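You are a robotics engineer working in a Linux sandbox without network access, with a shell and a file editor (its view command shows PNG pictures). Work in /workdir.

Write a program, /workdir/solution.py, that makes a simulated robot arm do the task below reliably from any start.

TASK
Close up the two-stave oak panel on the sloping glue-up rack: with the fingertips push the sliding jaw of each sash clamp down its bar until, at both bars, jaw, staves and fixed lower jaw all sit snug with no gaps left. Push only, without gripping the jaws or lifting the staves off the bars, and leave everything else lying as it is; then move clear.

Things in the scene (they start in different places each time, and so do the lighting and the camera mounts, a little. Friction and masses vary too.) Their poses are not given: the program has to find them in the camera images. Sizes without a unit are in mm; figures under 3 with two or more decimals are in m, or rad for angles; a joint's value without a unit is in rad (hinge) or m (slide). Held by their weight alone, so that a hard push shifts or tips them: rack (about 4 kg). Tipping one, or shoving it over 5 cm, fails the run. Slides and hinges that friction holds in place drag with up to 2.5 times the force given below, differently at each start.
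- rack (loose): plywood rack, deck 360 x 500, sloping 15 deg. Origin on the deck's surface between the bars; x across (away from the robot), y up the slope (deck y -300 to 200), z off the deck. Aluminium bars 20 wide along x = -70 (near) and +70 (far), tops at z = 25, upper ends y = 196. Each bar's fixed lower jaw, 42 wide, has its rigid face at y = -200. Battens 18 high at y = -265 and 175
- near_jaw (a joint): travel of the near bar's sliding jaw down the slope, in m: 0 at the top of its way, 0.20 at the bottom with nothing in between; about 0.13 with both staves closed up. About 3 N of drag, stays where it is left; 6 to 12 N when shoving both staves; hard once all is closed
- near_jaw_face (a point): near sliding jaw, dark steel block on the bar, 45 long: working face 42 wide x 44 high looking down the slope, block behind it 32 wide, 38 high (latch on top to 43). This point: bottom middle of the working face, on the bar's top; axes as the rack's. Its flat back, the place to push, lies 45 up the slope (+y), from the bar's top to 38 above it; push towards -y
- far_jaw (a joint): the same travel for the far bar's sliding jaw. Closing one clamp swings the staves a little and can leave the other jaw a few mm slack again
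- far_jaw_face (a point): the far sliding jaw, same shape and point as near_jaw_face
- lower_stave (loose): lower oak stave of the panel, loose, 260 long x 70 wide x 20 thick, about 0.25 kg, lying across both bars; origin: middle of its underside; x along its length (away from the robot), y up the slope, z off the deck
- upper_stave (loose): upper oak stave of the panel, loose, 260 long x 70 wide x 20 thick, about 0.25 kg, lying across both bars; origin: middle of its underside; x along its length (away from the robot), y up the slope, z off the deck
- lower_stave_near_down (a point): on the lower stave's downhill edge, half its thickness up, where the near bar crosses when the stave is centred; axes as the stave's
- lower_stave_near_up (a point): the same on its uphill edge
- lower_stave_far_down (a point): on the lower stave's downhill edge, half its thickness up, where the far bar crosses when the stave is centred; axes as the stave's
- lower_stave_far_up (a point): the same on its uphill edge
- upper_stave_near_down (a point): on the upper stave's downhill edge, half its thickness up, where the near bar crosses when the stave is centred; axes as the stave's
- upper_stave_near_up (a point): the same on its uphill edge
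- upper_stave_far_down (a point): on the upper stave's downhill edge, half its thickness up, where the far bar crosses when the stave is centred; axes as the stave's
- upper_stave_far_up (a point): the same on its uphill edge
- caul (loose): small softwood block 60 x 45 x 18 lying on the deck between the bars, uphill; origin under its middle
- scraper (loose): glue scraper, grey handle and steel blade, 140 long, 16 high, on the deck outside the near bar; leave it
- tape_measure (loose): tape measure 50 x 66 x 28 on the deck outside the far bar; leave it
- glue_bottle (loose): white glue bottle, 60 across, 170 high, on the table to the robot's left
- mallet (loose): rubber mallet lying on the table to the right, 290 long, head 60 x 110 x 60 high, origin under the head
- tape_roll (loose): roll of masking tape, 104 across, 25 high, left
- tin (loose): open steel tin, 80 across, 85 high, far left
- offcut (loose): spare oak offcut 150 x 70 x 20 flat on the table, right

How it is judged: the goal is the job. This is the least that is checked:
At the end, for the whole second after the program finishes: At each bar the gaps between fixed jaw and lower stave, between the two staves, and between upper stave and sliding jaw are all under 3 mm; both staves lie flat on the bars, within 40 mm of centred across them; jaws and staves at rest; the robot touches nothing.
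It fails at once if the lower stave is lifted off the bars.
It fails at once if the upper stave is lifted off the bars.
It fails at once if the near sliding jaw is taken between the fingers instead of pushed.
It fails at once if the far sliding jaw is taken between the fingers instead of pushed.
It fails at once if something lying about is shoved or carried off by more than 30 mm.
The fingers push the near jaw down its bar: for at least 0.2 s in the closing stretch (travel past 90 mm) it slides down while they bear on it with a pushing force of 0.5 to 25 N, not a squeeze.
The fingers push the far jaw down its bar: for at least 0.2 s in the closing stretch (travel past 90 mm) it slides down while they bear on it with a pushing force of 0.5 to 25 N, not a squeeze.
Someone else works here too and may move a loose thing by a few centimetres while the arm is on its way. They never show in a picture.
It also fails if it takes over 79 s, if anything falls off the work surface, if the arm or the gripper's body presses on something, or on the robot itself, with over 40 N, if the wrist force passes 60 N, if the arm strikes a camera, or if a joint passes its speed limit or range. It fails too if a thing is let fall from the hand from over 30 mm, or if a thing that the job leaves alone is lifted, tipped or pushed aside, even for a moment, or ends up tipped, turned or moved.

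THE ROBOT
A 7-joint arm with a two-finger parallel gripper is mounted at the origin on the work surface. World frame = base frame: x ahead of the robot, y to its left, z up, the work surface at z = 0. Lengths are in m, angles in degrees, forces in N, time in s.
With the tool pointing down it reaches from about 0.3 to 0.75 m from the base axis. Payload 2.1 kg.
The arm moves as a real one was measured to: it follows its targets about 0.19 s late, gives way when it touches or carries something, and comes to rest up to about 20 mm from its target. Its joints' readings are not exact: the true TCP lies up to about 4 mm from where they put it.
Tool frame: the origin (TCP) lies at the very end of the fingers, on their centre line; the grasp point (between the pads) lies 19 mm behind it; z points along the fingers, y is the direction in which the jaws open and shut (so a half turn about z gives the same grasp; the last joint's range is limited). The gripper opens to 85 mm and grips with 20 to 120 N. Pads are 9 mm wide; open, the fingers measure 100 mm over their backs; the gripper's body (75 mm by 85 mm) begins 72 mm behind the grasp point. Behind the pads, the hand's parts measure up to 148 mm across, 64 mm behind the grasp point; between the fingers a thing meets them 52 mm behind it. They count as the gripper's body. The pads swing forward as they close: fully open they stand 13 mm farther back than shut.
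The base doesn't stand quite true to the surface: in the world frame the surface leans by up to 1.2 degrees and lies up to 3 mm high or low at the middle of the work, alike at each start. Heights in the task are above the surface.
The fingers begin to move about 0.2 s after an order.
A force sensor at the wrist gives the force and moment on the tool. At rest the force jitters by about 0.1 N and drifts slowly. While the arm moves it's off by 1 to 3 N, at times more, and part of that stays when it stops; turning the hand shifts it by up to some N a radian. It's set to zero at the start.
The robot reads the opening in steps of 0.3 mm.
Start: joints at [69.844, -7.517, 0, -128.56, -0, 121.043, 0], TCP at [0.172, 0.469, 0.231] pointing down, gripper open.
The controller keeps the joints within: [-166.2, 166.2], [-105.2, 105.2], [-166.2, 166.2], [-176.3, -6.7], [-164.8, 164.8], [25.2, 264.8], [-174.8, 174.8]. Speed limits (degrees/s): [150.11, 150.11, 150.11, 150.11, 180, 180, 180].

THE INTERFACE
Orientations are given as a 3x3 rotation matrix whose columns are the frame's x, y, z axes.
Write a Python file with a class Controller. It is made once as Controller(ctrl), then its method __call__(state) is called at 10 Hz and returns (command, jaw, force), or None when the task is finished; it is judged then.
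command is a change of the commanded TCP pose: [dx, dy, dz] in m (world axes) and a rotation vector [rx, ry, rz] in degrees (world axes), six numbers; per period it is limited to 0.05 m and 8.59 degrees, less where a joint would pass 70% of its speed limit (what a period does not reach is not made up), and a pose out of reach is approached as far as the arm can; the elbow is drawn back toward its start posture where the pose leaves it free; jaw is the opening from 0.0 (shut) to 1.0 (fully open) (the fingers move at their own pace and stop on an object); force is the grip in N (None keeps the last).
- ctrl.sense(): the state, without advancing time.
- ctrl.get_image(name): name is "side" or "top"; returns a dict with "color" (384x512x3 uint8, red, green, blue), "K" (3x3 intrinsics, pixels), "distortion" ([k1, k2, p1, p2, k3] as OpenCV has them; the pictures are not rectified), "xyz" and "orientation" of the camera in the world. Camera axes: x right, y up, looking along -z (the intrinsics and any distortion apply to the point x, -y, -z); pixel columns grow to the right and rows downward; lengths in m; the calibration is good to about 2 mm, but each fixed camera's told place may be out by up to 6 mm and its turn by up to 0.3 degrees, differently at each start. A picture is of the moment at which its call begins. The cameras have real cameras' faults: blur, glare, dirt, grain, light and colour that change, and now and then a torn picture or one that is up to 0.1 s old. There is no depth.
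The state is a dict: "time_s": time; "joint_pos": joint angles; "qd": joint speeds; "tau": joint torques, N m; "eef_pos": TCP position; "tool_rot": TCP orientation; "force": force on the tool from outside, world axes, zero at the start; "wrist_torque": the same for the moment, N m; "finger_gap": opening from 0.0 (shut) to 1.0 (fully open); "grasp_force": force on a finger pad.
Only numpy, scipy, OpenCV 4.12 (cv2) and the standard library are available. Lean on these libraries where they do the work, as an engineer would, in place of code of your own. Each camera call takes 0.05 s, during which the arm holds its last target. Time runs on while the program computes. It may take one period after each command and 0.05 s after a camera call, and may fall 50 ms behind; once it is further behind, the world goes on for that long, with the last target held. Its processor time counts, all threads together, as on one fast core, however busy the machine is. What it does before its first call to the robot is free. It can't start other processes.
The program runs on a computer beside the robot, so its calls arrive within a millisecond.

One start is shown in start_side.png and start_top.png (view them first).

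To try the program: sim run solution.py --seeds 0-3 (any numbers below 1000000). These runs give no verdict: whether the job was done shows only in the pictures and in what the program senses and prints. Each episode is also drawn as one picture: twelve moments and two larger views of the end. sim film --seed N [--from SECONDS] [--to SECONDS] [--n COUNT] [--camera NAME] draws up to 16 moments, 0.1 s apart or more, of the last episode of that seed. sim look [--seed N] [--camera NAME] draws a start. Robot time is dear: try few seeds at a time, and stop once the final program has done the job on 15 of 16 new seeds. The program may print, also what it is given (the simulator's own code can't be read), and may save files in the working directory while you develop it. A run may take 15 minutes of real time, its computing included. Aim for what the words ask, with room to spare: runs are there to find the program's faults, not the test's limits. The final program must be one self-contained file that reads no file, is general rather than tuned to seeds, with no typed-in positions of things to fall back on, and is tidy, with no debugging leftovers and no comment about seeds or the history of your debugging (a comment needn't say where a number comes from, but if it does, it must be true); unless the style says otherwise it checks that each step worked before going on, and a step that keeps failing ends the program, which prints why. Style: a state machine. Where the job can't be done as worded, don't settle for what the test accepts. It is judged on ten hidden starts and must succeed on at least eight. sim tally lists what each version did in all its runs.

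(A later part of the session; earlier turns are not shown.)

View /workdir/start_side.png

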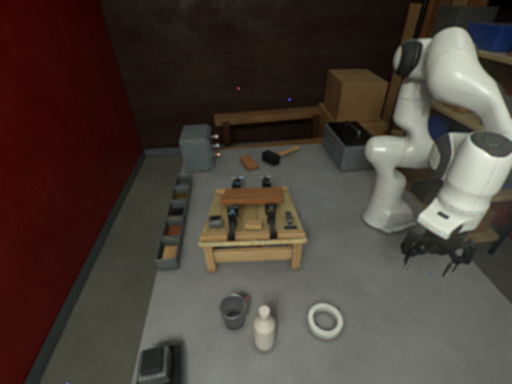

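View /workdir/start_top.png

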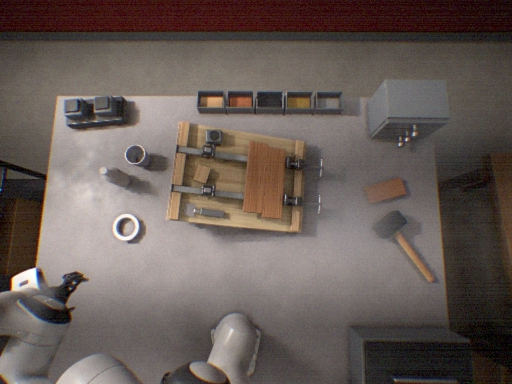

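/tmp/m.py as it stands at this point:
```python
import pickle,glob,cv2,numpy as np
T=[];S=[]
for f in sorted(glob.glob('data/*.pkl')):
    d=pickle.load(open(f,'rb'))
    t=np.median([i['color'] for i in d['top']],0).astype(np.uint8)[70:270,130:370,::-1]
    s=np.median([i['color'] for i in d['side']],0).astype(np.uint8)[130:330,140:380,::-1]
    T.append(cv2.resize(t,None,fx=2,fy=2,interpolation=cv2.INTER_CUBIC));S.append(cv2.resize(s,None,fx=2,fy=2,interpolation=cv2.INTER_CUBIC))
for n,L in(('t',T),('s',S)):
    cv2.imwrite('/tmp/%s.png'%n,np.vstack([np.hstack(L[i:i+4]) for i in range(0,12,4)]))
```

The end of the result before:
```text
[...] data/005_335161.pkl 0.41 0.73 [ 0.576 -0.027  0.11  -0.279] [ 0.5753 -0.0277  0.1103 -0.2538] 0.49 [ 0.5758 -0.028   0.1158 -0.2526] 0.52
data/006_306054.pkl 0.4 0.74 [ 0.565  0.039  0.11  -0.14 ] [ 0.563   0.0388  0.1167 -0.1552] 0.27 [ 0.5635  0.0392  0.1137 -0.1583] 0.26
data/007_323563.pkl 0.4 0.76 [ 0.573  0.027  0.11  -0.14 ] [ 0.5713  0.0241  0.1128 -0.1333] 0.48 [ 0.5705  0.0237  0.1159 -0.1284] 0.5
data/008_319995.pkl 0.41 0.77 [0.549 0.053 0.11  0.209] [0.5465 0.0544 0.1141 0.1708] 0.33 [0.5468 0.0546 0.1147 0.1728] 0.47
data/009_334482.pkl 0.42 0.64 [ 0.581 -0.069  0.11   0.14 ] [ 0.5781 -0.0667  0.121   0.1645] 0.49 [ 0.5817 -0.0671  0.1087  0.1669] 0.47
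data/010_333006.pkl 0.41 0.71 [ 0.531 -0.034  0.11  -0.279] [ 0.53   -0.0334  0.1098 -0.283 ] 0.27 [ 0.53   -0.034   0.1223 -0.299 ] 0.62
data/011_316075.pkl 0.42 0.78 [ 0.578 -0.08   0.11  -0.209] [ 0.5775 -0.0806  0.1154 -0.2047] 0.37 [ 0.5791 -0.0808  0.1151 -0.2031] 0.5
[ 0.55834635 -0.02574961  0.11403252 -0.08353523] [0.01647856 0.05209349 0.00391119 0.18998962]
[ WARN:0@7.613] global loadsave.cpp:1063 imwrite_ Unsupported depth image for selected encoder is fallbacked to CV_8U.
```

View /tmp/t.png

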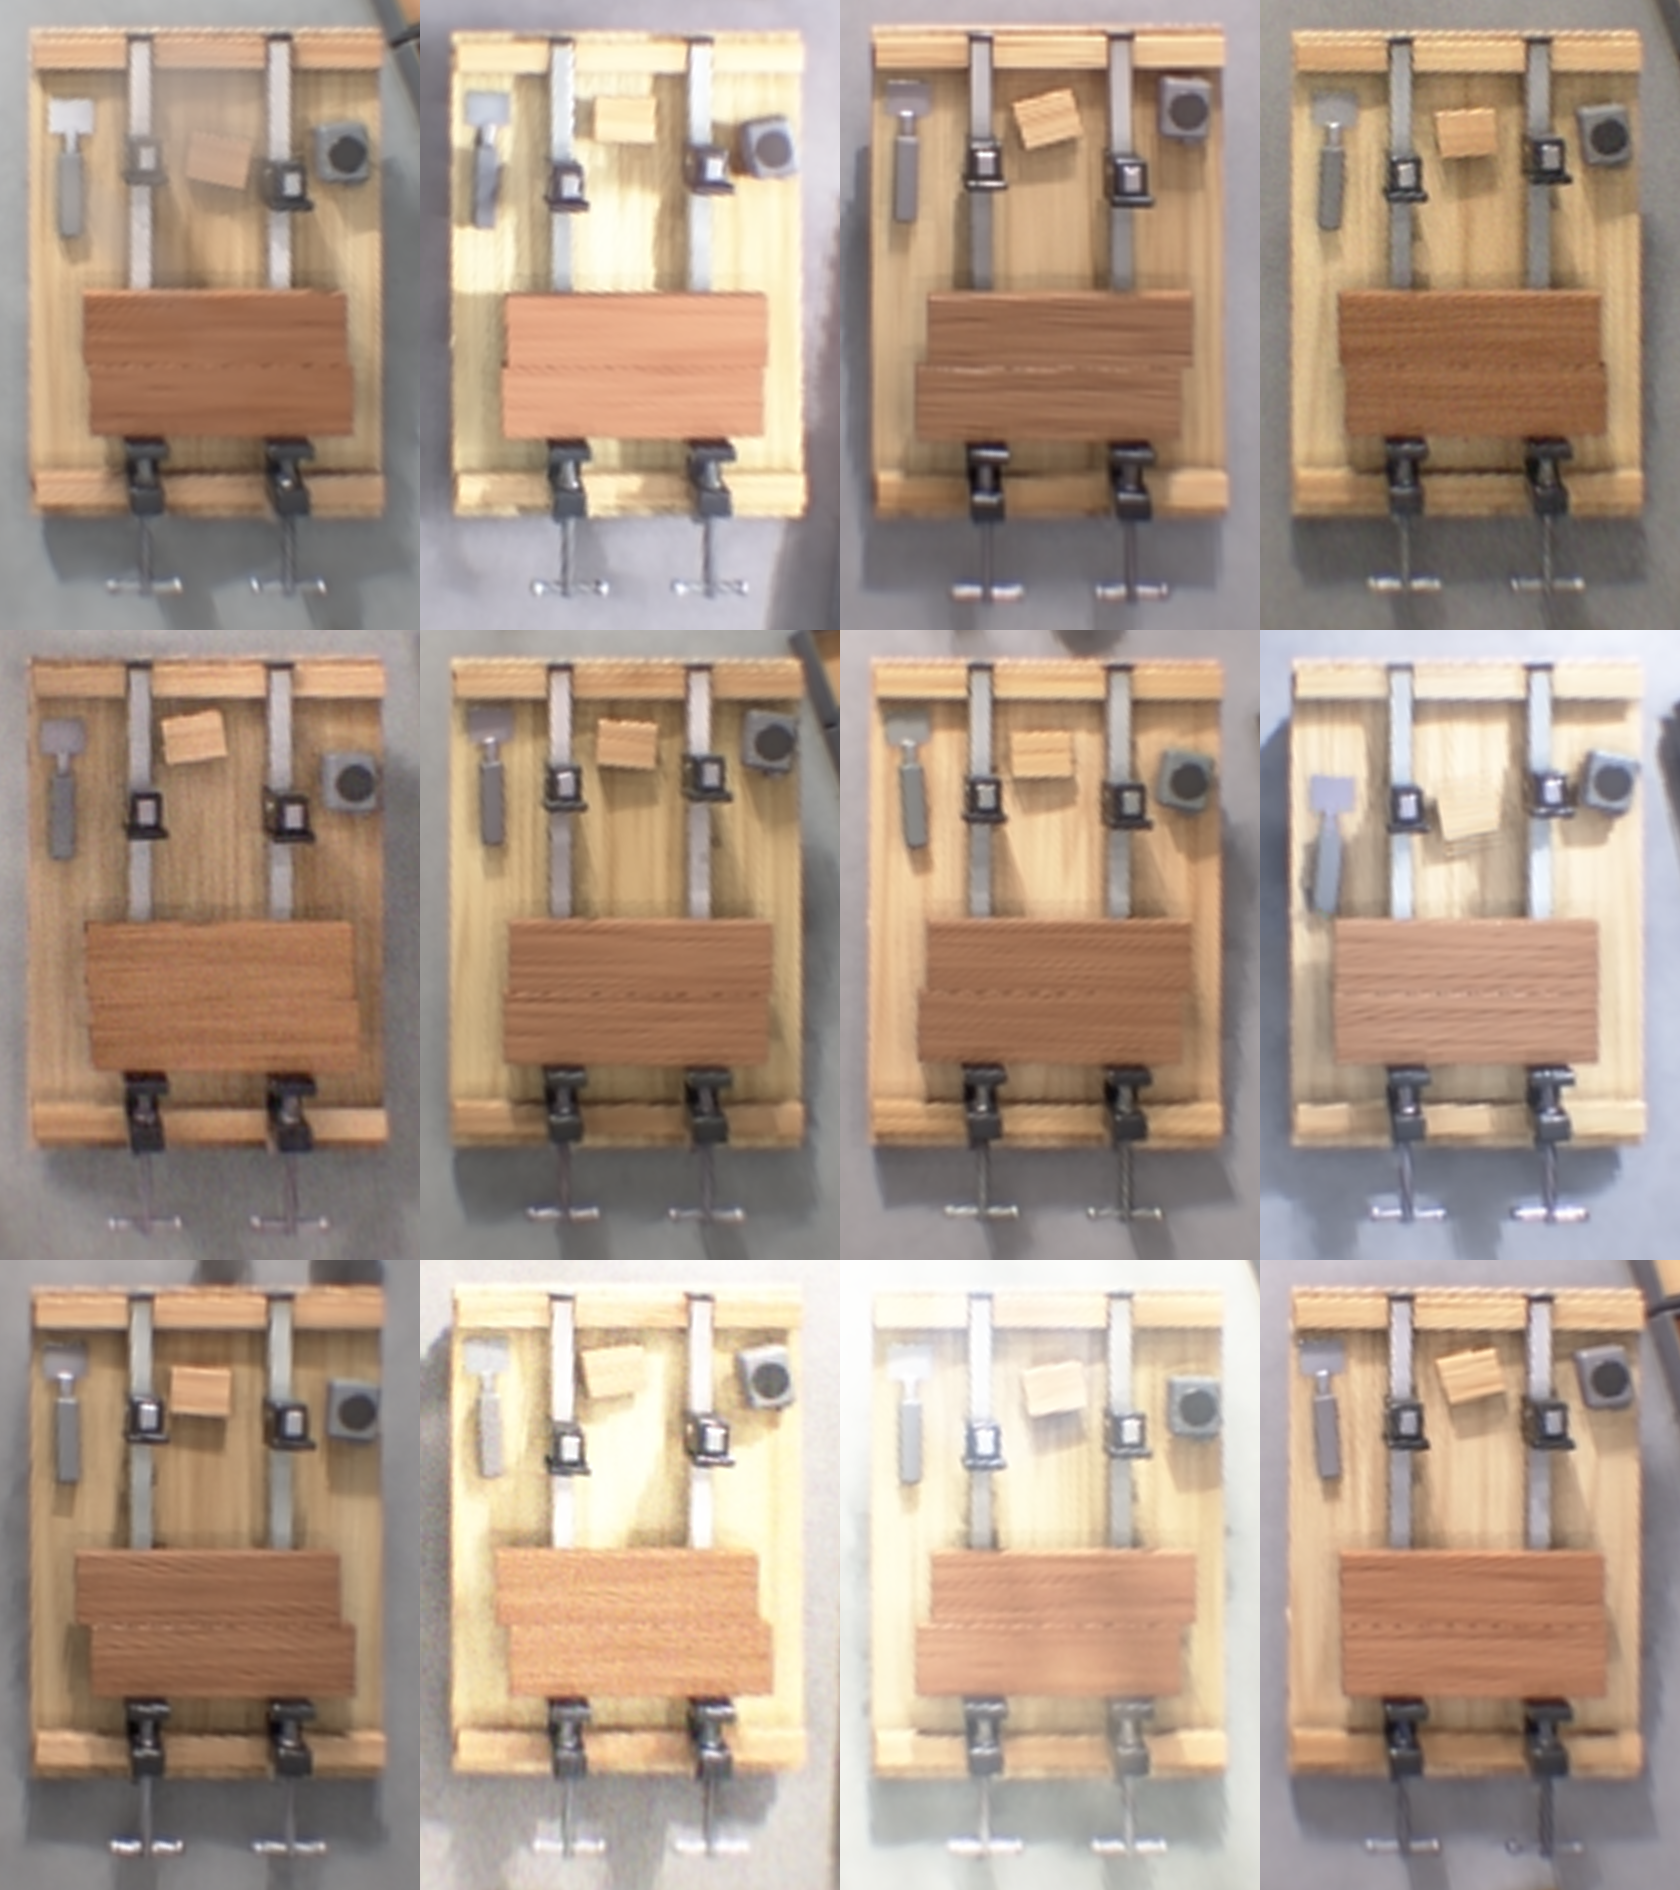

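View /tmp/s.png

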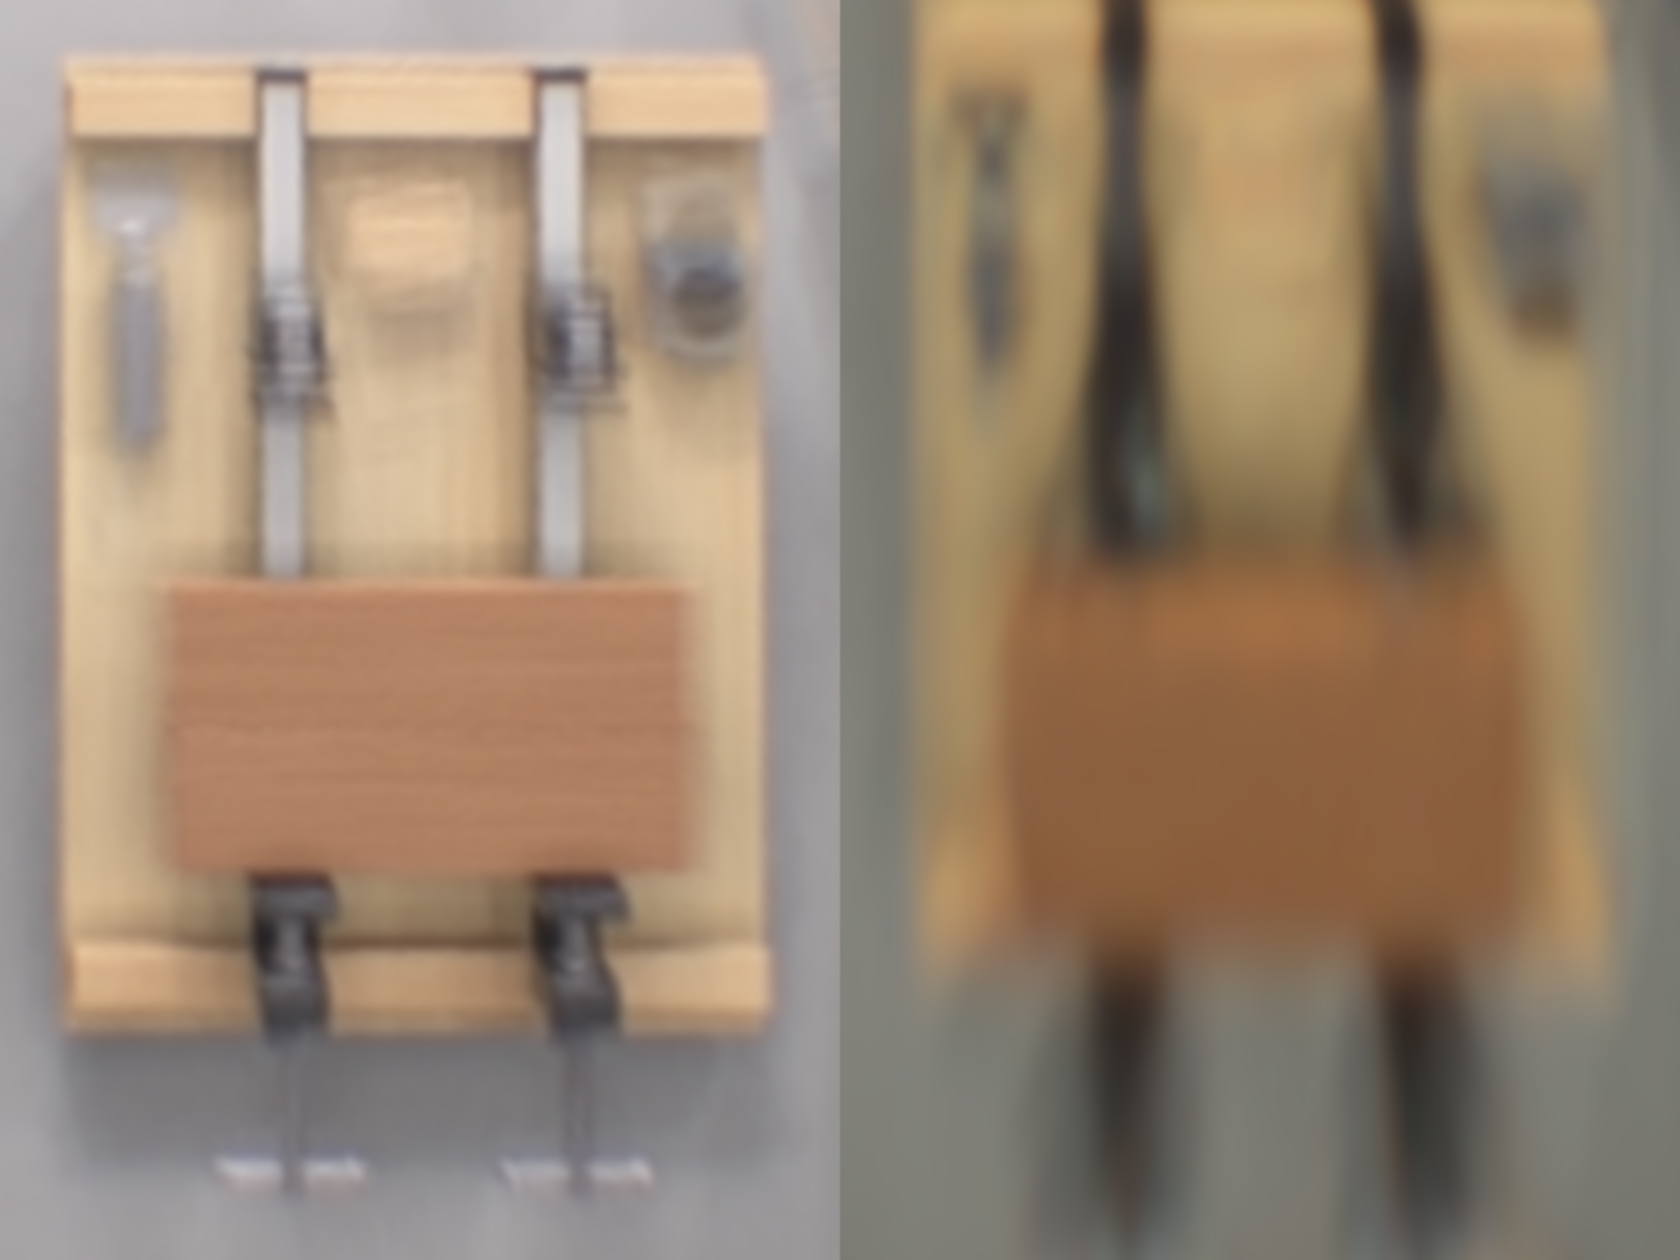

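```bash
cd /workdir; cat > solution.py <<'E'
"""Close up a two-stave panel by pushing the sliding jaws of two sash clamps.

The rack is found by fitting its outline to both cameras. Each jaw is then pushed
down its bar with the shut fingertips until the wrist feels a hard stop. The jaws are
pushed in turn until neither gives any more, and the result is checked by camera.

World lengths are in m; points in the rack's frame are in mm.
"""
from collections import deque

import cv2
import numpy as np
from scipy.ndimage import gaussian_filter1d, map_coordinates
from scipy.optimize import least_squares
from scipy.spatial.transform import Rotation

cv2.setNumThreads(1)

# Rack geometry, mm in the rack's frame.
SLOPE = np.radians(15.0)
ORIGIN_HEIGHT = 0.114            # m above the table, measured with the cameras
DECK_HALF, DECK_LOW, DECK_HIGH, DECK_THICK = 180.0, -300.0, 200.0, 15.0
BARS = {"near": -70.0, "far": 70.0}
BAR_HALF, BAR_TOP = 10.0, 25.0
FIXED_FACE = -200.0
STAVE_LENGTH, STAVE_WIDTH, STAVE_THICK = 260.0, 70.0, 20.0
JAW_LENGTH, JAW_HEIGHT = 45.0, 38.0
CLOSED_FACE = FIXED_FACE + 2 * STAVE_WIDTH
JAW_RANGE = (CLOSED_FACE - 70.0, CLOSED_FACE + 130.0)

# Fingertip path, mm in the rack's frame.
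TIP_HALF = 4.5
PUSH_Z = BAR_TOP + JAW_HEIGHT / 2
HOVER_Z = BAR_TOP + 75.0
LOOK_Y = 150.0
RUN_UP = 24.0
CLOSED_TIP = CLOSED_FACE + JAW_LENGTH + TIP_HALF
STOP_TOLERANCE = 16.0            # allows for camera and arm calibration
SNUG = 1.0                       # a jaw that gives less than this was already tight

# Motion and force.
PERIOD = 0.1
TRAVEL_Z = 0.31                  # clear of the rack and the glue bottle
BUMP_FORCE = 9.0
SEAT_FORCE = (13.0, 19.0)        # least and most used to seat a jaw
SEAT_MARGIN = 9.0                # over the jaw's own drag
MAX_FORCE = 23.0
MAX_FAULTS = 4
MAX_PUSHES = 7
TIME_LIMIT = 76.0


# ------------------------------------------------------------------ perception

class Rack:
    """The rack's frame, from the pose (x, y, z, yaw) of its origin."""

    def __init__(self, pose):
        self.pose = np.array(pose, float)
        self.rot = Rotation.from_euler("xz", [SLOPE, self.pose[3]]).as_matrix()

    def to_world(self, points):
        return np.asarray(points, float) @ self.rot.T * 1e-3 + self.pose[:3]

    def to_rack(self, point):
        return (point - self.pose[:3]) @ self.rot * 1e3

    def tool_rotation(self):
        """Pointing straight down, the two fingers side by side across the bar."""
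        return Rotation.from_euler("xz", [np.pi, self.pose[3] + np.pi / 2])


def arm_outline(state):
    """Thick segments (start, end, radius) that cover the arm and the hand."""
    links = [(0, 0.333, 0), (0, 0, -90), (0, 0.316, 90), (0.0825, 0, 90),
             (-0.0825, 0.384, -90), (0, 0, 90), (0.088, 0, 90)]
    rot, points = Rotation.identity(), [np.zeros(3)]
    for (a, d, twist), angle in zip(links, state["joint_pos"]):
        offset = rot.apply([a, 0, 0])
        rot = rot * Rotation.from_euler("XZ", [twist, angle], degrees=True)
        points.append(points[-1] + offset + rot.apply([0, 0, d]))
    tip, axis = state["eef_pos"], state["tool_rot"][:, 2]
    points.append(tip - 0.11 * axis)
    segments = [(a, b, 0.07) for a, b in zip(points, points[1:])]
    return segments + [(tip - 0.06 * axis, tip - 0.05 * axis, 0.045),
                       (tip - 0.05 * axis, tip, 0.015)]


class View:
    """An undistorted median of a few pictures, with the arm masked out."""

    def __init__(self, shots, state):
        shot = shots[0]
        self.K = np.array(shot["K"], float)
        self.origin = np.array(shot["xyz"], float)
        self.rot = np.array(shot["orientation"], float) * [1, -1, -1]
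        image = np.sort([s["color"] for s in shots], axis=0)[len(shots) // 2]
        image = cv2.undistort(image.astype(np.float32), self.K, np.array(shot["distortion"]))
        self.light = np.log(image.mean(axis=2) + 15)
        red, green, blue = cv2.split(cv2.GaussianBlur(image, (0, 0), 0.8) + 15)
        self.wood = np.log((red + green) / (2 * blue))
        self.oak = np.log(red / green)
        self.clear = np.ones_like(self.wood)
        for start, end, radius in arm_outline(state):
            for point in np.linspace(start, end, 8):
                depth = (point - self.origin) @ self.rot[:, 2]
                if depth > radius:
                    centre = self.project(point).round().astype(int).tolist()
                    cv2.circle(self.clear, centre, int(self.K[0, 0] * radius / depth), 0, -1)

    def project(self, points):
        rays = (points - self.origin) @ self.rot @ self.K.T
        return rays[..., :2] / rays[..., 2:]

    def point_at_height(self, pixel, height):
        ray = self.rot @ np.linalg.solve(self.K, np.append(pixel, 1))
        return self.origin + ray * (height - self.origin[2]) / ray[2]

    @staticmethod
    def sample(image, pixels):
        return map_coordinates(image, [pixels[..., 1], pixels[..., 0]], order=1)

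    def patch(self, image, rack, xs, ys, z):
        """The image resampled on a grid parallel to the deck; rows follow ys."""
        x, y = np.meshgrid(xs, ys)
        return self.sample(image, self.project(rack.to_world(np.dstack([x, y, 0 * x + z]))))


def high_pass(image):
    return image - cv2.GaussianBlur(image, (0, 0), 5)


def rack_template(view, rack, scale):
    """The wooden part of the deck as the camera would see it, and its corner pixel."""
    def box(x0, x1, y0, y1, z):
        corners = [[x0, y0, z], [x1, y0, z], [x1, y1, z], [x0, y1, z]]
        return view.project(rack.to_world(corners)) * scale

    deck = box(-DECK_HALF, DECK_HALF, DECK_LOW, DECK_HIGH, 0)
    corner = np.floor(deck.min(axis=0)) - 5
    width, height = (deck.max(axis=0) - corner + 6).astype(int)
    shapes = [(deck, 255)]
    for x in BARS.values():
        shapes.append((box(x - BAR_HALF, x + BAR_HALF, CLOSED_FACE, DECK_HIGH, BAR_TOP), 0))
        shapes.append((box(x - 16, x + 16, DECK_LOW, FIXED_FACE, 2 * BAR_TOP), 0))
    canvas = np.zeros((height, width), np.uint8)
    for shape, value in shapes:
        cv2.fillPoly(canvas, [((shape - corner) * 16).astype(np.int32)], value, cv2.LINE_AA, 4)
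    return high_pass(canvas.astype(np.float32)), corner


def search_rack(view):
    """Rough rack pose, by template matching over the whole top picture."""
    scale = 0.5
    wood = high_pass(cv2.pyrDown(view.wood)) * cv2.pyrDown(view.clear)
    centre = view.point_at_height(view.K[:2, 2], ORIGIN_HEIGHT)
    for _ in range(2):
        matches = []
        for yaw in np.radians(np.arange(-42, 43, 3)):
            template, corner = rack_template(view, Rack([*centre, yaw]), scale)
            scores = cv2.matchTemplate(wood, template, cv2.TM_CCOEFF_NORMED)
            _, score, _, place = cv2.minMaxLoc(scores)
            matches.append((score, yaw, (place - corner) / scale))
        _, yaw, shift = max(matches, key=lambda match: match[0])
        centre = view.point_at_height(view.project(centre) + shift, ORIGIN_HEIGHT)
    return Rack([*centre, yaw])


def rack_edges(view, rack, with_ends):
    """Points on the wood's visible borders, and the direction into the wood."""
    camera = rack.to_rack(view.origin)
    rows = []

    def add(start, end, inward, depth):
        """A border; its lower rim is used where the side below it faces the camera."""
        start, end, inward = np.array([start, end, inward], float)
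        outward = -inward if start[2] == 0 else inward
        drop = [0, 0, depth if (camera - start) @ outward > 0 else 0]
        for point in np.linspace(start, end, int(np.linalg.norm(end - start) / 12) + 1):
            rows.append(np.append(point - drop, inward))

    for side, x in zip((-1, 1), BARS.values()):
        add((side * DECK_HALF, -235, 0), (side * DECK_HALF, 145, 0), (-side, 0, 0), DECK_THICK)
        for flank in (-1, 1):
            edge = x + flank * BAR_HALF
            add((edge, -35, BAR_TOP), (edge, 185, BAR_TOP), (flank, 0, 0), BAR_TOP)
    if with_ends:
        for x0, x1 in ((-165, -100), (-40, 40), (105, 165)):
            add((x0, DECK_HIGH, 0), (x1, DECK_HIGH, 0), (0, -1, 0), DECK_THICK)
            add((x0, DECK_LOW, 0), (x1, DECK_LOW, 0), (0, 1, 0), DECK_THICK)
    rows = np.array(rows)
    return rows[:, :3], rows[:, 3:]


def match_edges(view, rack, with_ends, reach):
    """For each unhidden border point, the strongest step into wood within reach pixels."""
    points, inward = rack_edges(view, rack, with_ends)
    pixels = view.project(rack.to_world(points))
    along = view.project(rack.to_world(points + np.cross(inward, [0, 0, 1]))) - pixels
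    normals = along[:, ::-1] * [1, -1] / np.linalg.norm(along, axis=1, keepdims=True)
    into_wood = view.project(rack.to_world(points + inward)) - pixels
    normals *= np.sign(np.sum(normals * into_wood, axis=1, keepdims=True))
    offsets = np.arange(-reach, reach + 0.1, 0.25)
    line = pixels[:, None] + offsets[:, None] * normals[:, None]
    step = (view.sample(view.wood, line + normals[:, None])
            - view.sample(view.wood, line - normals[:, None]))
    found = pixels + offsets[step.argmax(axis=1), None] * normals
    keep = view.sample(view.clear, line).min(axis=1) > 0.5
    return points[keep], found[keep], normals[keep]


def fit_rack(views, rack):
    """Refine the pose on the borders. Returns it and the share of borders that agree."""
    def misfit(pose, matches):
        trial = Rack(pose[:4])
        errors = []
        for (view, (points, found, normals)), bias in zip(matches, pose[4:].reshape(-1, 3)):
            pixels = view.project(trial.to_world(points) + bias)
            errors.append(np.sum((pixels - found) * normals, axis=1))
        return errors

    def cost(pose, matches):
        errors = np.concatenate(misfit(pose, matches))
        priors = np.append(pose[4:] / 0.004, (pose[2] - ORIGIN_HEIGHT) / 0.003)
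        return np.append(np.arcsinh(errors / 0.5) * 0.5, priors)

    pose = np.append(rack.pose, np.zeros(3 * len(views)))
    for reach in (5, 3, 3):
        biases = pose[4:].reshape(-1, 3)
        matches = [(view, match_edges(view, Rack(pose[:4] + [*bias, 0]), name == "top", reach))
                   for (name, view), bias in zip(views.items(), biases)]
        pose = least_squares(cost, pose, args=(matches,), x_scale=0.01, loss="soft_l1",
                             ftol=1e-4, max_nfev=12).x
    errors = misfit(pose, matches)[0]
    agreement = np.sum(np.abs(errors) < 1.0) / max(len(errors), 80)
    return Rack(pose[:4]), Rack(pose[:4] + [*pose[4:7], 0]), agreement


def find_jaw(view, rack, bar):
    """The y of a sliding jaw's working face, or None if it can't be made out."""
    xs = np.arange(-20.0, 21.0, 2.0)
    ys = np.arange(JAW_RANGE[0] - 25, JAW_RANGE[1] + JAW_LENGTH + 30)
    x, y = np.meshgrid(xs, np.arange(-14.0, JAW_LENGTH + 15))
    block = (abs(x) <= 16) & (y >= 0) & (y <= JAW_LENGTH)
    face = (y >= 0) & (y <= 8)
    latch = (abs(x) <= 7) & (y >= 14) & (y <= 38)
    template = cv2.GaussianBlur(np.float32(~(block | face) | latch), (0, 0), 1.0, sigmaY=2.0)
    z = BAR_TOP + JAW_HEIGHT
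    light = view.patch(view.light, rack, xs + BARS[bar], ys, z)
    clear = view.patch(view.clear, rack, xs + BARS[bar], ys, z)
    scores = cv2.matchTemplate(light, template, cv2.TM_CCOEFF_NORMED)[:, 0]
    best = scores.argmax()
    if scores[best] < 0.4 or clear[best:best + len(template)].mean() < 0.8:
        return None
    return ys[best] - y[0, 0]


def stave_offsets(view, rack):
    """How far the lower and the upper stave of the closed panel lie off centre."""
    xs = np.arange(-DECK_HALF - 20, DECK_HALF + 21)
    length, offsets = int(STAVE_LENGTH), []
    for low in (FIXED_FACE, FIXED_FACE + STAVE_WIDTH):
        ys = np.linspace(low + 15, low + STAVE_WIDTH - 15, 12)
        oak = view.patch(view.oak, rack, xs, ys, BAR_TOP + STAVE_THICK).mean(axis=0)
        slope = gaussian_filter1d(oak, 3, order=1)
        offsets.append(xs[np.argmax(slope[:-length] - slope[length:])] + length / 2)
    return offsets


# ---------------------------------------------------------------------- motion

def clip_norm(vector, limit):
    return vector * min(1.0, limit / max(np.linalg.norm(vector), 1e-12))


class Servo:
    """Moves a reference pose smoothly and trims out the arm's steady error."""

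    LAG = 3                      # periods between a reference and the pose it leads to

    def __init__(self, state):
        self.restart(state)

    def restart(self, state):
        """Carry on from where the arm is now."""
        self.pos = np.array(state["eef_pos"], float)
        self.rot = Rotation.from_matrix(state["tool_rot"])
        self.speed = 0.0
        self.past = deque([(self.pos, self.rot)] * self.LAG, self.LAG)

    def step(self, state, goal, goal_rot, speed, untrimmed=None):
        """One period's command; no trim is applied along the untrimmed direction."""
        distance = np.linalg.norm(goal - self.pos)
        self.speed = min(speed, self.speed + 0.05, np.sqrt(0.6 * distance))
        move = clip_norm(goal - self.pos, self.speed * PERIOD)
        turn = clip_norm((goal_rot * self.rot.inv()).as_rotvec(), np.radians(4.5))
        due_pos, due_rot = self.past[0]
        error = due_pos - state["eef_pos"]
        twist = (due_rot * Rotation.from_matrix(state["tool_rot"]).inv()).as_rotvec()
        if untrimmed is not None:
            error -= untrimmed * (untrimmed @ error)
        self.pos, self.rot = self.pos + move, Rotation.from_rotvec(turn) * self.rot
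        self.past.append((self.pos, self.rot))
        return np.append(move + clip_norm(0.2 * error, 0.002),
                         np.degrees(turn + clip_norm(0.1 * twist, 0.003)))

    def arrived(self, goal):
        return np.linalg.norm(goal - self.past[0][0]) < 1e-6


# --------------------------------------------------------------- state machine

HOLD = np.zeros(6)


class Controller:
    """Each state is a method that returns one period's command."""

    def __init__(self, ctrl):
        self.ctrl = ctrl
        self.now = ctrl.sense()
        self.servo = Servo(self.now)
        self.home = np.append(self.servo.pos[:2], TRAVEL_Z)
        self.rack = None
        self.faces = {}          # y of each jaw's face, as last seen
        self.stops = {}          # y of the fingertips at each jaw's last hard stop
        self.drag = {}
        self.tight = set()       # jaws known to be snug
        self.bar = "near"
        self.faults = 0
        self.pushes = 0
        self.enter(self.survey)

    def __call__(self, state):
        self.now = state
        if self.state is not None and state["time_s"] > TIME_LIMIT:
            self.finish("FAILED: out of time")
        if self.state is None:
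            return None
        return self.state(), 0.0, 40.0

    # Helpers.

    def enter(self, state):
        self.state = state
        self.entered = self.now["time_s"]
        self.rest_force = np.array(self.now["force"])
        self.track = []
        return HOLD

    def finish(self, message):
        print(message)
        return self.enter(None)

    def fault(self, reason, retry):
        """Try again from the given state, or withdraw once too much has gone wrong."""
        self.faults += 1
        print(f"{self.now['time_s']:.1f} s: {reason}")
        if self.faults > MAX_FAULTS:
            self.verdict = f"FAILED: {reason}"
            return self.enter(self.give_up)
        return self.enter(retry)

    def elapsed(self):
        return self.now["time_s"] - self.entered

    def tip(self):
        return self.rack.to_rack(self.now["eef_pos"])

    def felt(self):
        """Force on the tool since the state began, in the rack's axes."""
        return (self.now["force"] - self.rest_force) @ self.rack.rot

    def on_bar(self, y, z):
        return self.rack.to_world([BARS[self.bar], y, z])

    def start_y(self):
        return self.faces[self.bar] + JAW_LENGTH + TIP_HALF + RUN_UP

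    def move(self, goal, speed, tolerance, then):
        """Head for the goal and enter the next state once the arm is there."""
        if self.servo.arrived(goal):
            self.track.append(np.linalg.norm(goal - self.now["eef_pos"]))
            if self.track[-1] < tolerance:
                return self.enter(then)
            if len(self.track) > 30:
                return self.fault(f"the arm stays {self.track[-1] * 1e3:.0f} mm short", self.lift)
        return self.servo.step(self.now, goal, self.rack.tool_rotation(), speed)

    def observe(self):
        """Update the rack and the jaws from fresh pictures. True if the rack was found."""
        views = {name: View([self.ctrl.get_image(name) for _ in range(3)], self.now)
                 for name in ("top", "side")}
        rack, seen, agreement = fit_rack(views, search_rack(views["top"]))
        if agreement < 0.5:
            return False
        self.rack = rack
        self.faces = {bar: find_jaw(views["top"], seen, bar) for bar in BARS}
        self.offsets = stave_offsets(views["top"], seen)
        return True

    # States.

    def survey(self):
        if not self.observe():
            return self.fault("the rack can't be found", self.survey)
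        return self.enter(self.rise)

    def rise(self):
        goal = np.append(self.servo.pos[:2], TRAVEL_Z)
        if self.servo.pos[2] > TRAVEL_Z - 0.02:
            self.enter(self.cross)
        return self.servo.step(self.now, goal, self.servo.rot, 0.2)

    def cross(self):
        goal = np.append(self.on_bar(LOOK_Y, HOVER_Z)[:2], TRAVEL_Z)
        if np.linalg.norm(goal - self.servo.pos) < 0.03:
            self.enter(self.go_look)
        return self.servo.step(self.now, goal, self.rack.tool_rotation(), 0.25)

    def go_look(self):
        return self.move(self.on_bar(LOOK_Y, HOVER_Z), 0.2, 0.008, self.look)

    def look(self):
        """Find the jaw afresh from just above its bar, since things may have been moved."""
        if not self.observe():
            return self.fault("the rack can't be found", self.look)
        if np.linalg.norm(self.on_bar(LOOK_Y, HOVER_Z) - self.servo.pos) > 0.012:
            print("the rack has moved; following it")
            self.stops.clear()
            self.tight.clear()
            return self.enter(self.go_look)
        if self.faces[self.bar] is None:
            return self.fault(f"the {self.bar} jaw can't be found", self.look)
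        return self.enter(self.hover)

    def hover(self):
        return self.move(self.on_bar(self.start_y(), HOVER_Z), 0.2, 0.005, self.descend)

    def descend(self):
        if np.linalg.norm(self.felt()) > BUMP_FORCE:
            return self.fault(f"bumped on the way down to the {self.bar} bar", self.lift)
        return self.move(self.on_bar(self.start_y(), PUSH_Z), 0.06, 0.003, self.push)

    def push(self):
        """Slide the jaw down until the force rises and the fingers no longer advance."""
        x, y, z = self.tip()
        force = self.felt()[1]
        self.track.append((y, force))
        sliding = [f for at, f in self.track if CLOSED_TIP + 25 < at < self.start_y() - RUN_UP - 15]
        if sliding:
            self.drag[self.bar] = np.median(sliding)
        seat = np.clip(self.drag.get(self.bar, 0.0) + SEAT_MARGIN, *SEAT_FORCE)
        still = len(self.track) > 4 and self.track[-5][0] - y < 1.0
        if force > MAX_FORCE or (force > seat and still):
            return self.judge_stop(y, force)
        if y < CLOSED_TIP - STOP_TOLERANCE:
            return self.fault(f"met no stop on the {self.bar} bar", self.release)
        if abs(x - BARS[self.bar]) > 12 or abs(z - PUSH_Z) > 12 or self.elapsed() > 15:
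            return self.fault(f"the push along the {self.bar} bar went astray", self.release)
        speed = 0.04 if y > CLOSED_TIP + 20 and force < seat - 2 else 0.012
        goal = self.on_bar(CLOSED_TIP - 100, PUSH_Z)
        goal = self.on_bar(self.rack.to_rack(self.servo.pos)[1] - 10, PUSH_Z)
        return self.servo.step(self.now, goal, self.rack.tool_rotation(), speed,
                               untrimmed=self.rack.rot[:, 1])

    def judge_stop(self, y, force):
        self.pushes += 1
        if abs(y - CLOSED_TIP) > STOP_TOLERANCE:
            return self.fault(f"the {self.bar} jaw sticks {y - CLOSED_TIP:.0f} mm short", self.release)
        gave = self.stops.get(self.bar, np.inf) - y
        print(f"{self.now['time_s']:.1f} s: {self.bar} jaw stopped at {force:.1f} N, y {y:.1f} gave {gave:.1f}")
        self.stops[self.bar] = y
        if gave > SNUG:
            self.tight.clear()
        self.tight.add(self.bar)
        self.next_bar = "far" if self.bar == "near" else "near"
        return self.enter(self.release)

    def release(self):
        """Back straight off the jaw before rising."""
        if not self.track:
            self.back_y = self.tip()[1] + 12
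        self.track.append(0)
        if self.tip()[1] > self.back_y - 6 or self.elapsed() > 3:
            self.servo.restart(self.now)
            return self.enter(self.lift)
        goal = self.on_bar(self.rack.to_rack(self.servo.pos)[1] + 10, PUSH_Z)
        return self.servo.step(self.now, goal, self.rack.tool_rotation(), 0.05,
                               untrimmed=self.rack.rot[:, 1])

    def lift(self):
        x, y, z = self.rack.to_rack(self.servo.pos)
        if self.tip()[2] > HOVER_Z - 15:
            if len(self.tight) == len(BARS):
                return self.enter(self.withdraw)
            if self.bar in self.tight:
                self.bar = self.next_bar
            return self.enter(self.go_look)
        return self.servo.step(self.now, self.rack.to_world([x, y, HOVER_Z + 10]), self.servo.rot, 0.12)

    def withdraw(self):
        goal = np.append(self.rack.to_world([BARS["near"], DECK_HIGH + 60, 0])[:2], TRAVEL_Z + 0.03)
        return self.move(goal, 0.25, 0.015, self.verify)

    def verify(self):
        if not self.observe():
            return self.fault("the rack can't be found", self.verify)
        print(self.faces, self.offsets)
        return self.finish("done")

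    def give_up(self):
        return self.finish(self.verdict)
E
cat > devtail.py <<'E'

import pickle as _pk, os as _os, time as _tm
_C=Controller
class _Cam:
    def __init__(s,c): s.c=c; s.shots=[]
    def sense(s): return s.c.sense()
    def get_image(s,n):
        i=s.c.get_image(n); s.shots.append((n,i)); return i
class Controller(_C):
    def __init__(s,ctrl):
        s.log=[];s.obs=[];s.cum=np.zeros(6);super().__init__(_Cam(ctrl))
    def observe(s):
        s.ctrl.shots=[];t=_tm.process_time();ok=super().observe()
        s.obs.append((s.now,s.ctrl.shots,s.rack and s.rack.pose))
        print('  obs %.1f'%s.now['time_s'],ok,s.rack and s.rack.pose.round(4),{k:v and float(v) for k,v in s.faces.items()},'cpu %.2f'%(_tm.process_time()-t))
        return ok
    def __call__(s,st):
        n=s.state.__name__ if s.state else 'end'
        r=super().__call__(st)
        if r is not None: s.cum+=r[0]
        s.log.append((n,s.bar,st,s.cum.copy(),s.servo.pos.copy(),s.rack and s.rack.pose))
        if r is None:
            k='%d'%(abs(s.obs[0][1][0][1]['xyz'][0])*1e6);print('  key',k)
            _pk.dump((s.log,s.obs),open('/workdir/runs/%s.pkl'%k,'wb'))
        return r
E
mkdir -p runs
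cat > off.py <<'E'
import pickle,glob,time,numpy as np,solution as S
Q=[]
for f in sorted(glob.glob('data/*.pkl')):
    d=pickle.load(open(f,'rb'));t=time.process_time()
    for sl in (slice(0,3),slice(2,5)):
        v={n:S.View(d[n][sl],d['st']) for n in('top','side')}
        r0=S.search_rack(v['top']);r,seen,a=S.fit_rack(v,r0)
        print(f[5:8],r0.pose.round(3),r.pose.round(4),((seen.pose-r.pose)*1e3).round(1)[:3],round(a,2),[S.find_jaw(v['top'],seen,b) for b in S.BARS],np.array(S.stave_offsets(v['top'],seen)),round(time.process_time()-t,2));t=time.process_time()
E
python3 off.py | sed 's/np.float64//g'
```

```text
000 [ 0.56  -0.073  0.114 -0.262] [ 0.5651 -0.0717  0.1139 -0.2938] [ 0.4 -1.   3.5] 0.88 [(51.0), (27.0)] [ 5. -1.] 0.21
000 [ 0.56  -0.073  0.114 -0.262] [ 0.5651 -0.0718  0.1139 -0.2938] [ 0.4 -0.9  3.6] 0.87 [(51.0), (27.0)] [ 5. -1.] 0.2
001 [0.552 0.057 0.114 0.262] [0.5571 0.0575 0.1162 0.2612] [-3.8  0.2 -0.3] 0.8 [(28.0), (47.0)] [-5. -2.] 0.19
001 [0.552 0.057 0.114 0.262] [0.5566 0.0575 0.1161 0.2622] [-3.1  0.3 -0.3] 0.76 [(28.0), (46.0)] [-5. -2.] 0.19
002 [ 0.533 -0.078  0.114  0.052] [ 0.5346 -0.0804  0.1132  0.0432] [-0.5  0.2 -2.9] 0.8 [(49.0), (34.0)] [-7.  5.] 0.18
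002 [ 0.533 -0.078  0.114  0.052] [ 0.5346 -0.0802  0.1131  0.043 ] [-0.5  0.2 -2.7] 0.8 [(49.0), (34.0)] [-7.  5.] 0.19
003 [ 0.547 -0.07   0.114 -0.262] [ 0.5458 -0.0658  0.117  -0.2492] [-0.7  0.2  9.1] 0.89 [(35.0), (53.0)] [ 1. -5.] 0.18
003 [ 0.547 -0.07   0.114 -0.262] [ 0.5458 -0.0664  0.1169 -0.2487] [-0.6  0.2  8. ] 0.89 [(36.0), (54.0)] [ 0. -6.] 0.19
004 [ 0.56  -0.061  0.114 -0.052] [ 0.56   -0.0591  0.1125 -0.0761] [ 1.2  0.2 -6.8] 0.87 [(30.0), (28.0)] [8. 3.] 0.19
004 [ 0.56  -0.061  0.114 -0.052] [ 0.5598 -0.059   0.1123 -0.0761] [ 1.1  0.1 -6.4] 0.88 [(30.0), (28.0)] [ 8. 34.] 0.18
005 [ 0.577 -0.025  0.114 -0.262] [ 0.5795 -0.0282  0.1131 -0.2559] [-3.1  0.4 -0.6] 0.85 [(52.0), (62.0)] [1. 5.] 0.18
005 [ 0.577 -0.025  0.114 -0.262] [ 0.5796 -0.0284  0.1128 -0.2555] [-3.2  0.3 -0.7] 0.85 [(53.0), (62.0)] [0. 5.] 0.18
006 [ 0.563  0.036  0.114 -0.157] [ 0.5641  0.0389  0.1142 -0.1613] [ 0.3 -0.2  1. ] 0.91 [(40.0), (35.0)] [-5.  4.] 0.19
006 [ 0.563  0.036  0.114 -0.157] [ 0.5642  0.0389  0.1142 -0.1617] [ 0.2 -0.2  1. ] 0.91 [(40.0), (35.0)] [-5.  4.] 0.18
007 [ 0.571  0.022  0.114 -0.105] [ 0.5717  0.0234  0.1144 -0.1344] [ 1.   0.5 -1.8] 0.84 [(32.0), (47.0)] [-11. -10.] 0.19
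007 [ 0.571  0.022  0.114 -0.105] [ 0.5717  0.0233  0.1144 -0.1347] [ 1.   0.5 -1.8] 0.83 [(32.0), (47.0)] [-11. -10.] 0.19
008 [0.55  0.057 0.114 0.157] [0.5475 0.0544 0.1147 0.1691] [ 0.8  0.6 -0.7] 0.79 [(52.0), (46.0)] [ 5. -9.] 0.19
008 [0.55  0.057 0.114 0.157] [0.5475 0.0547 0.1148 0.1688] [ 0.7  0.6 -0.4] 0.79 [(52.0), (46.0)] [ 5. -9.] 0.18
009 [ 0.585 -0.067  0.114  0.157] [ 0.5823 -0.0673  0.1112  0.1682] [ 2.  -0.4 -1.1] 0.61 [(29.0), (37.0)] [  1. -13.] 0.19
009 [ 0.585 -0.067  0.114  0.157] [ 0.582  -0.0673  0.112   0.1673] [ 1.6 -0.5 -0.2] 0.61 [(29.0), (37.0)] [  2. -12.] 0.18
010 [ 0.531 -0.029  0.114 -0.262] [ 0.5362 -0.0348  0.1132 -0.2878] [-5.5  1.  -1.6] 0.83 [(26.0), (38.0)] [-6.  9.] 0.18
010 [ 0.531 -0.029  0.114 -0.262] [ 0.5361 -0.0346  0.1129 -0.2871] [-5.4  1.  -2.3] 0.83 [(26.0), (38.0)] [-6.  9.] 0.19
011 [ 0.577 -0.078  0.114 -0.209] [ 0.5818 -0.0813  0.1138 -0.2111] [-2.1  0.3 -0. ] 0.88 [(47.0), (49.0)] [-1. -4.] 0.19
011 [ 0.577 -0.078  0.114 -0.209] [ 0.5817 -0.0813  0.1138 -0.2109] [-1.9  0.3 -0.2] 0.86 [(47.0), (49.0)] [-1. -4.] 0.18
```

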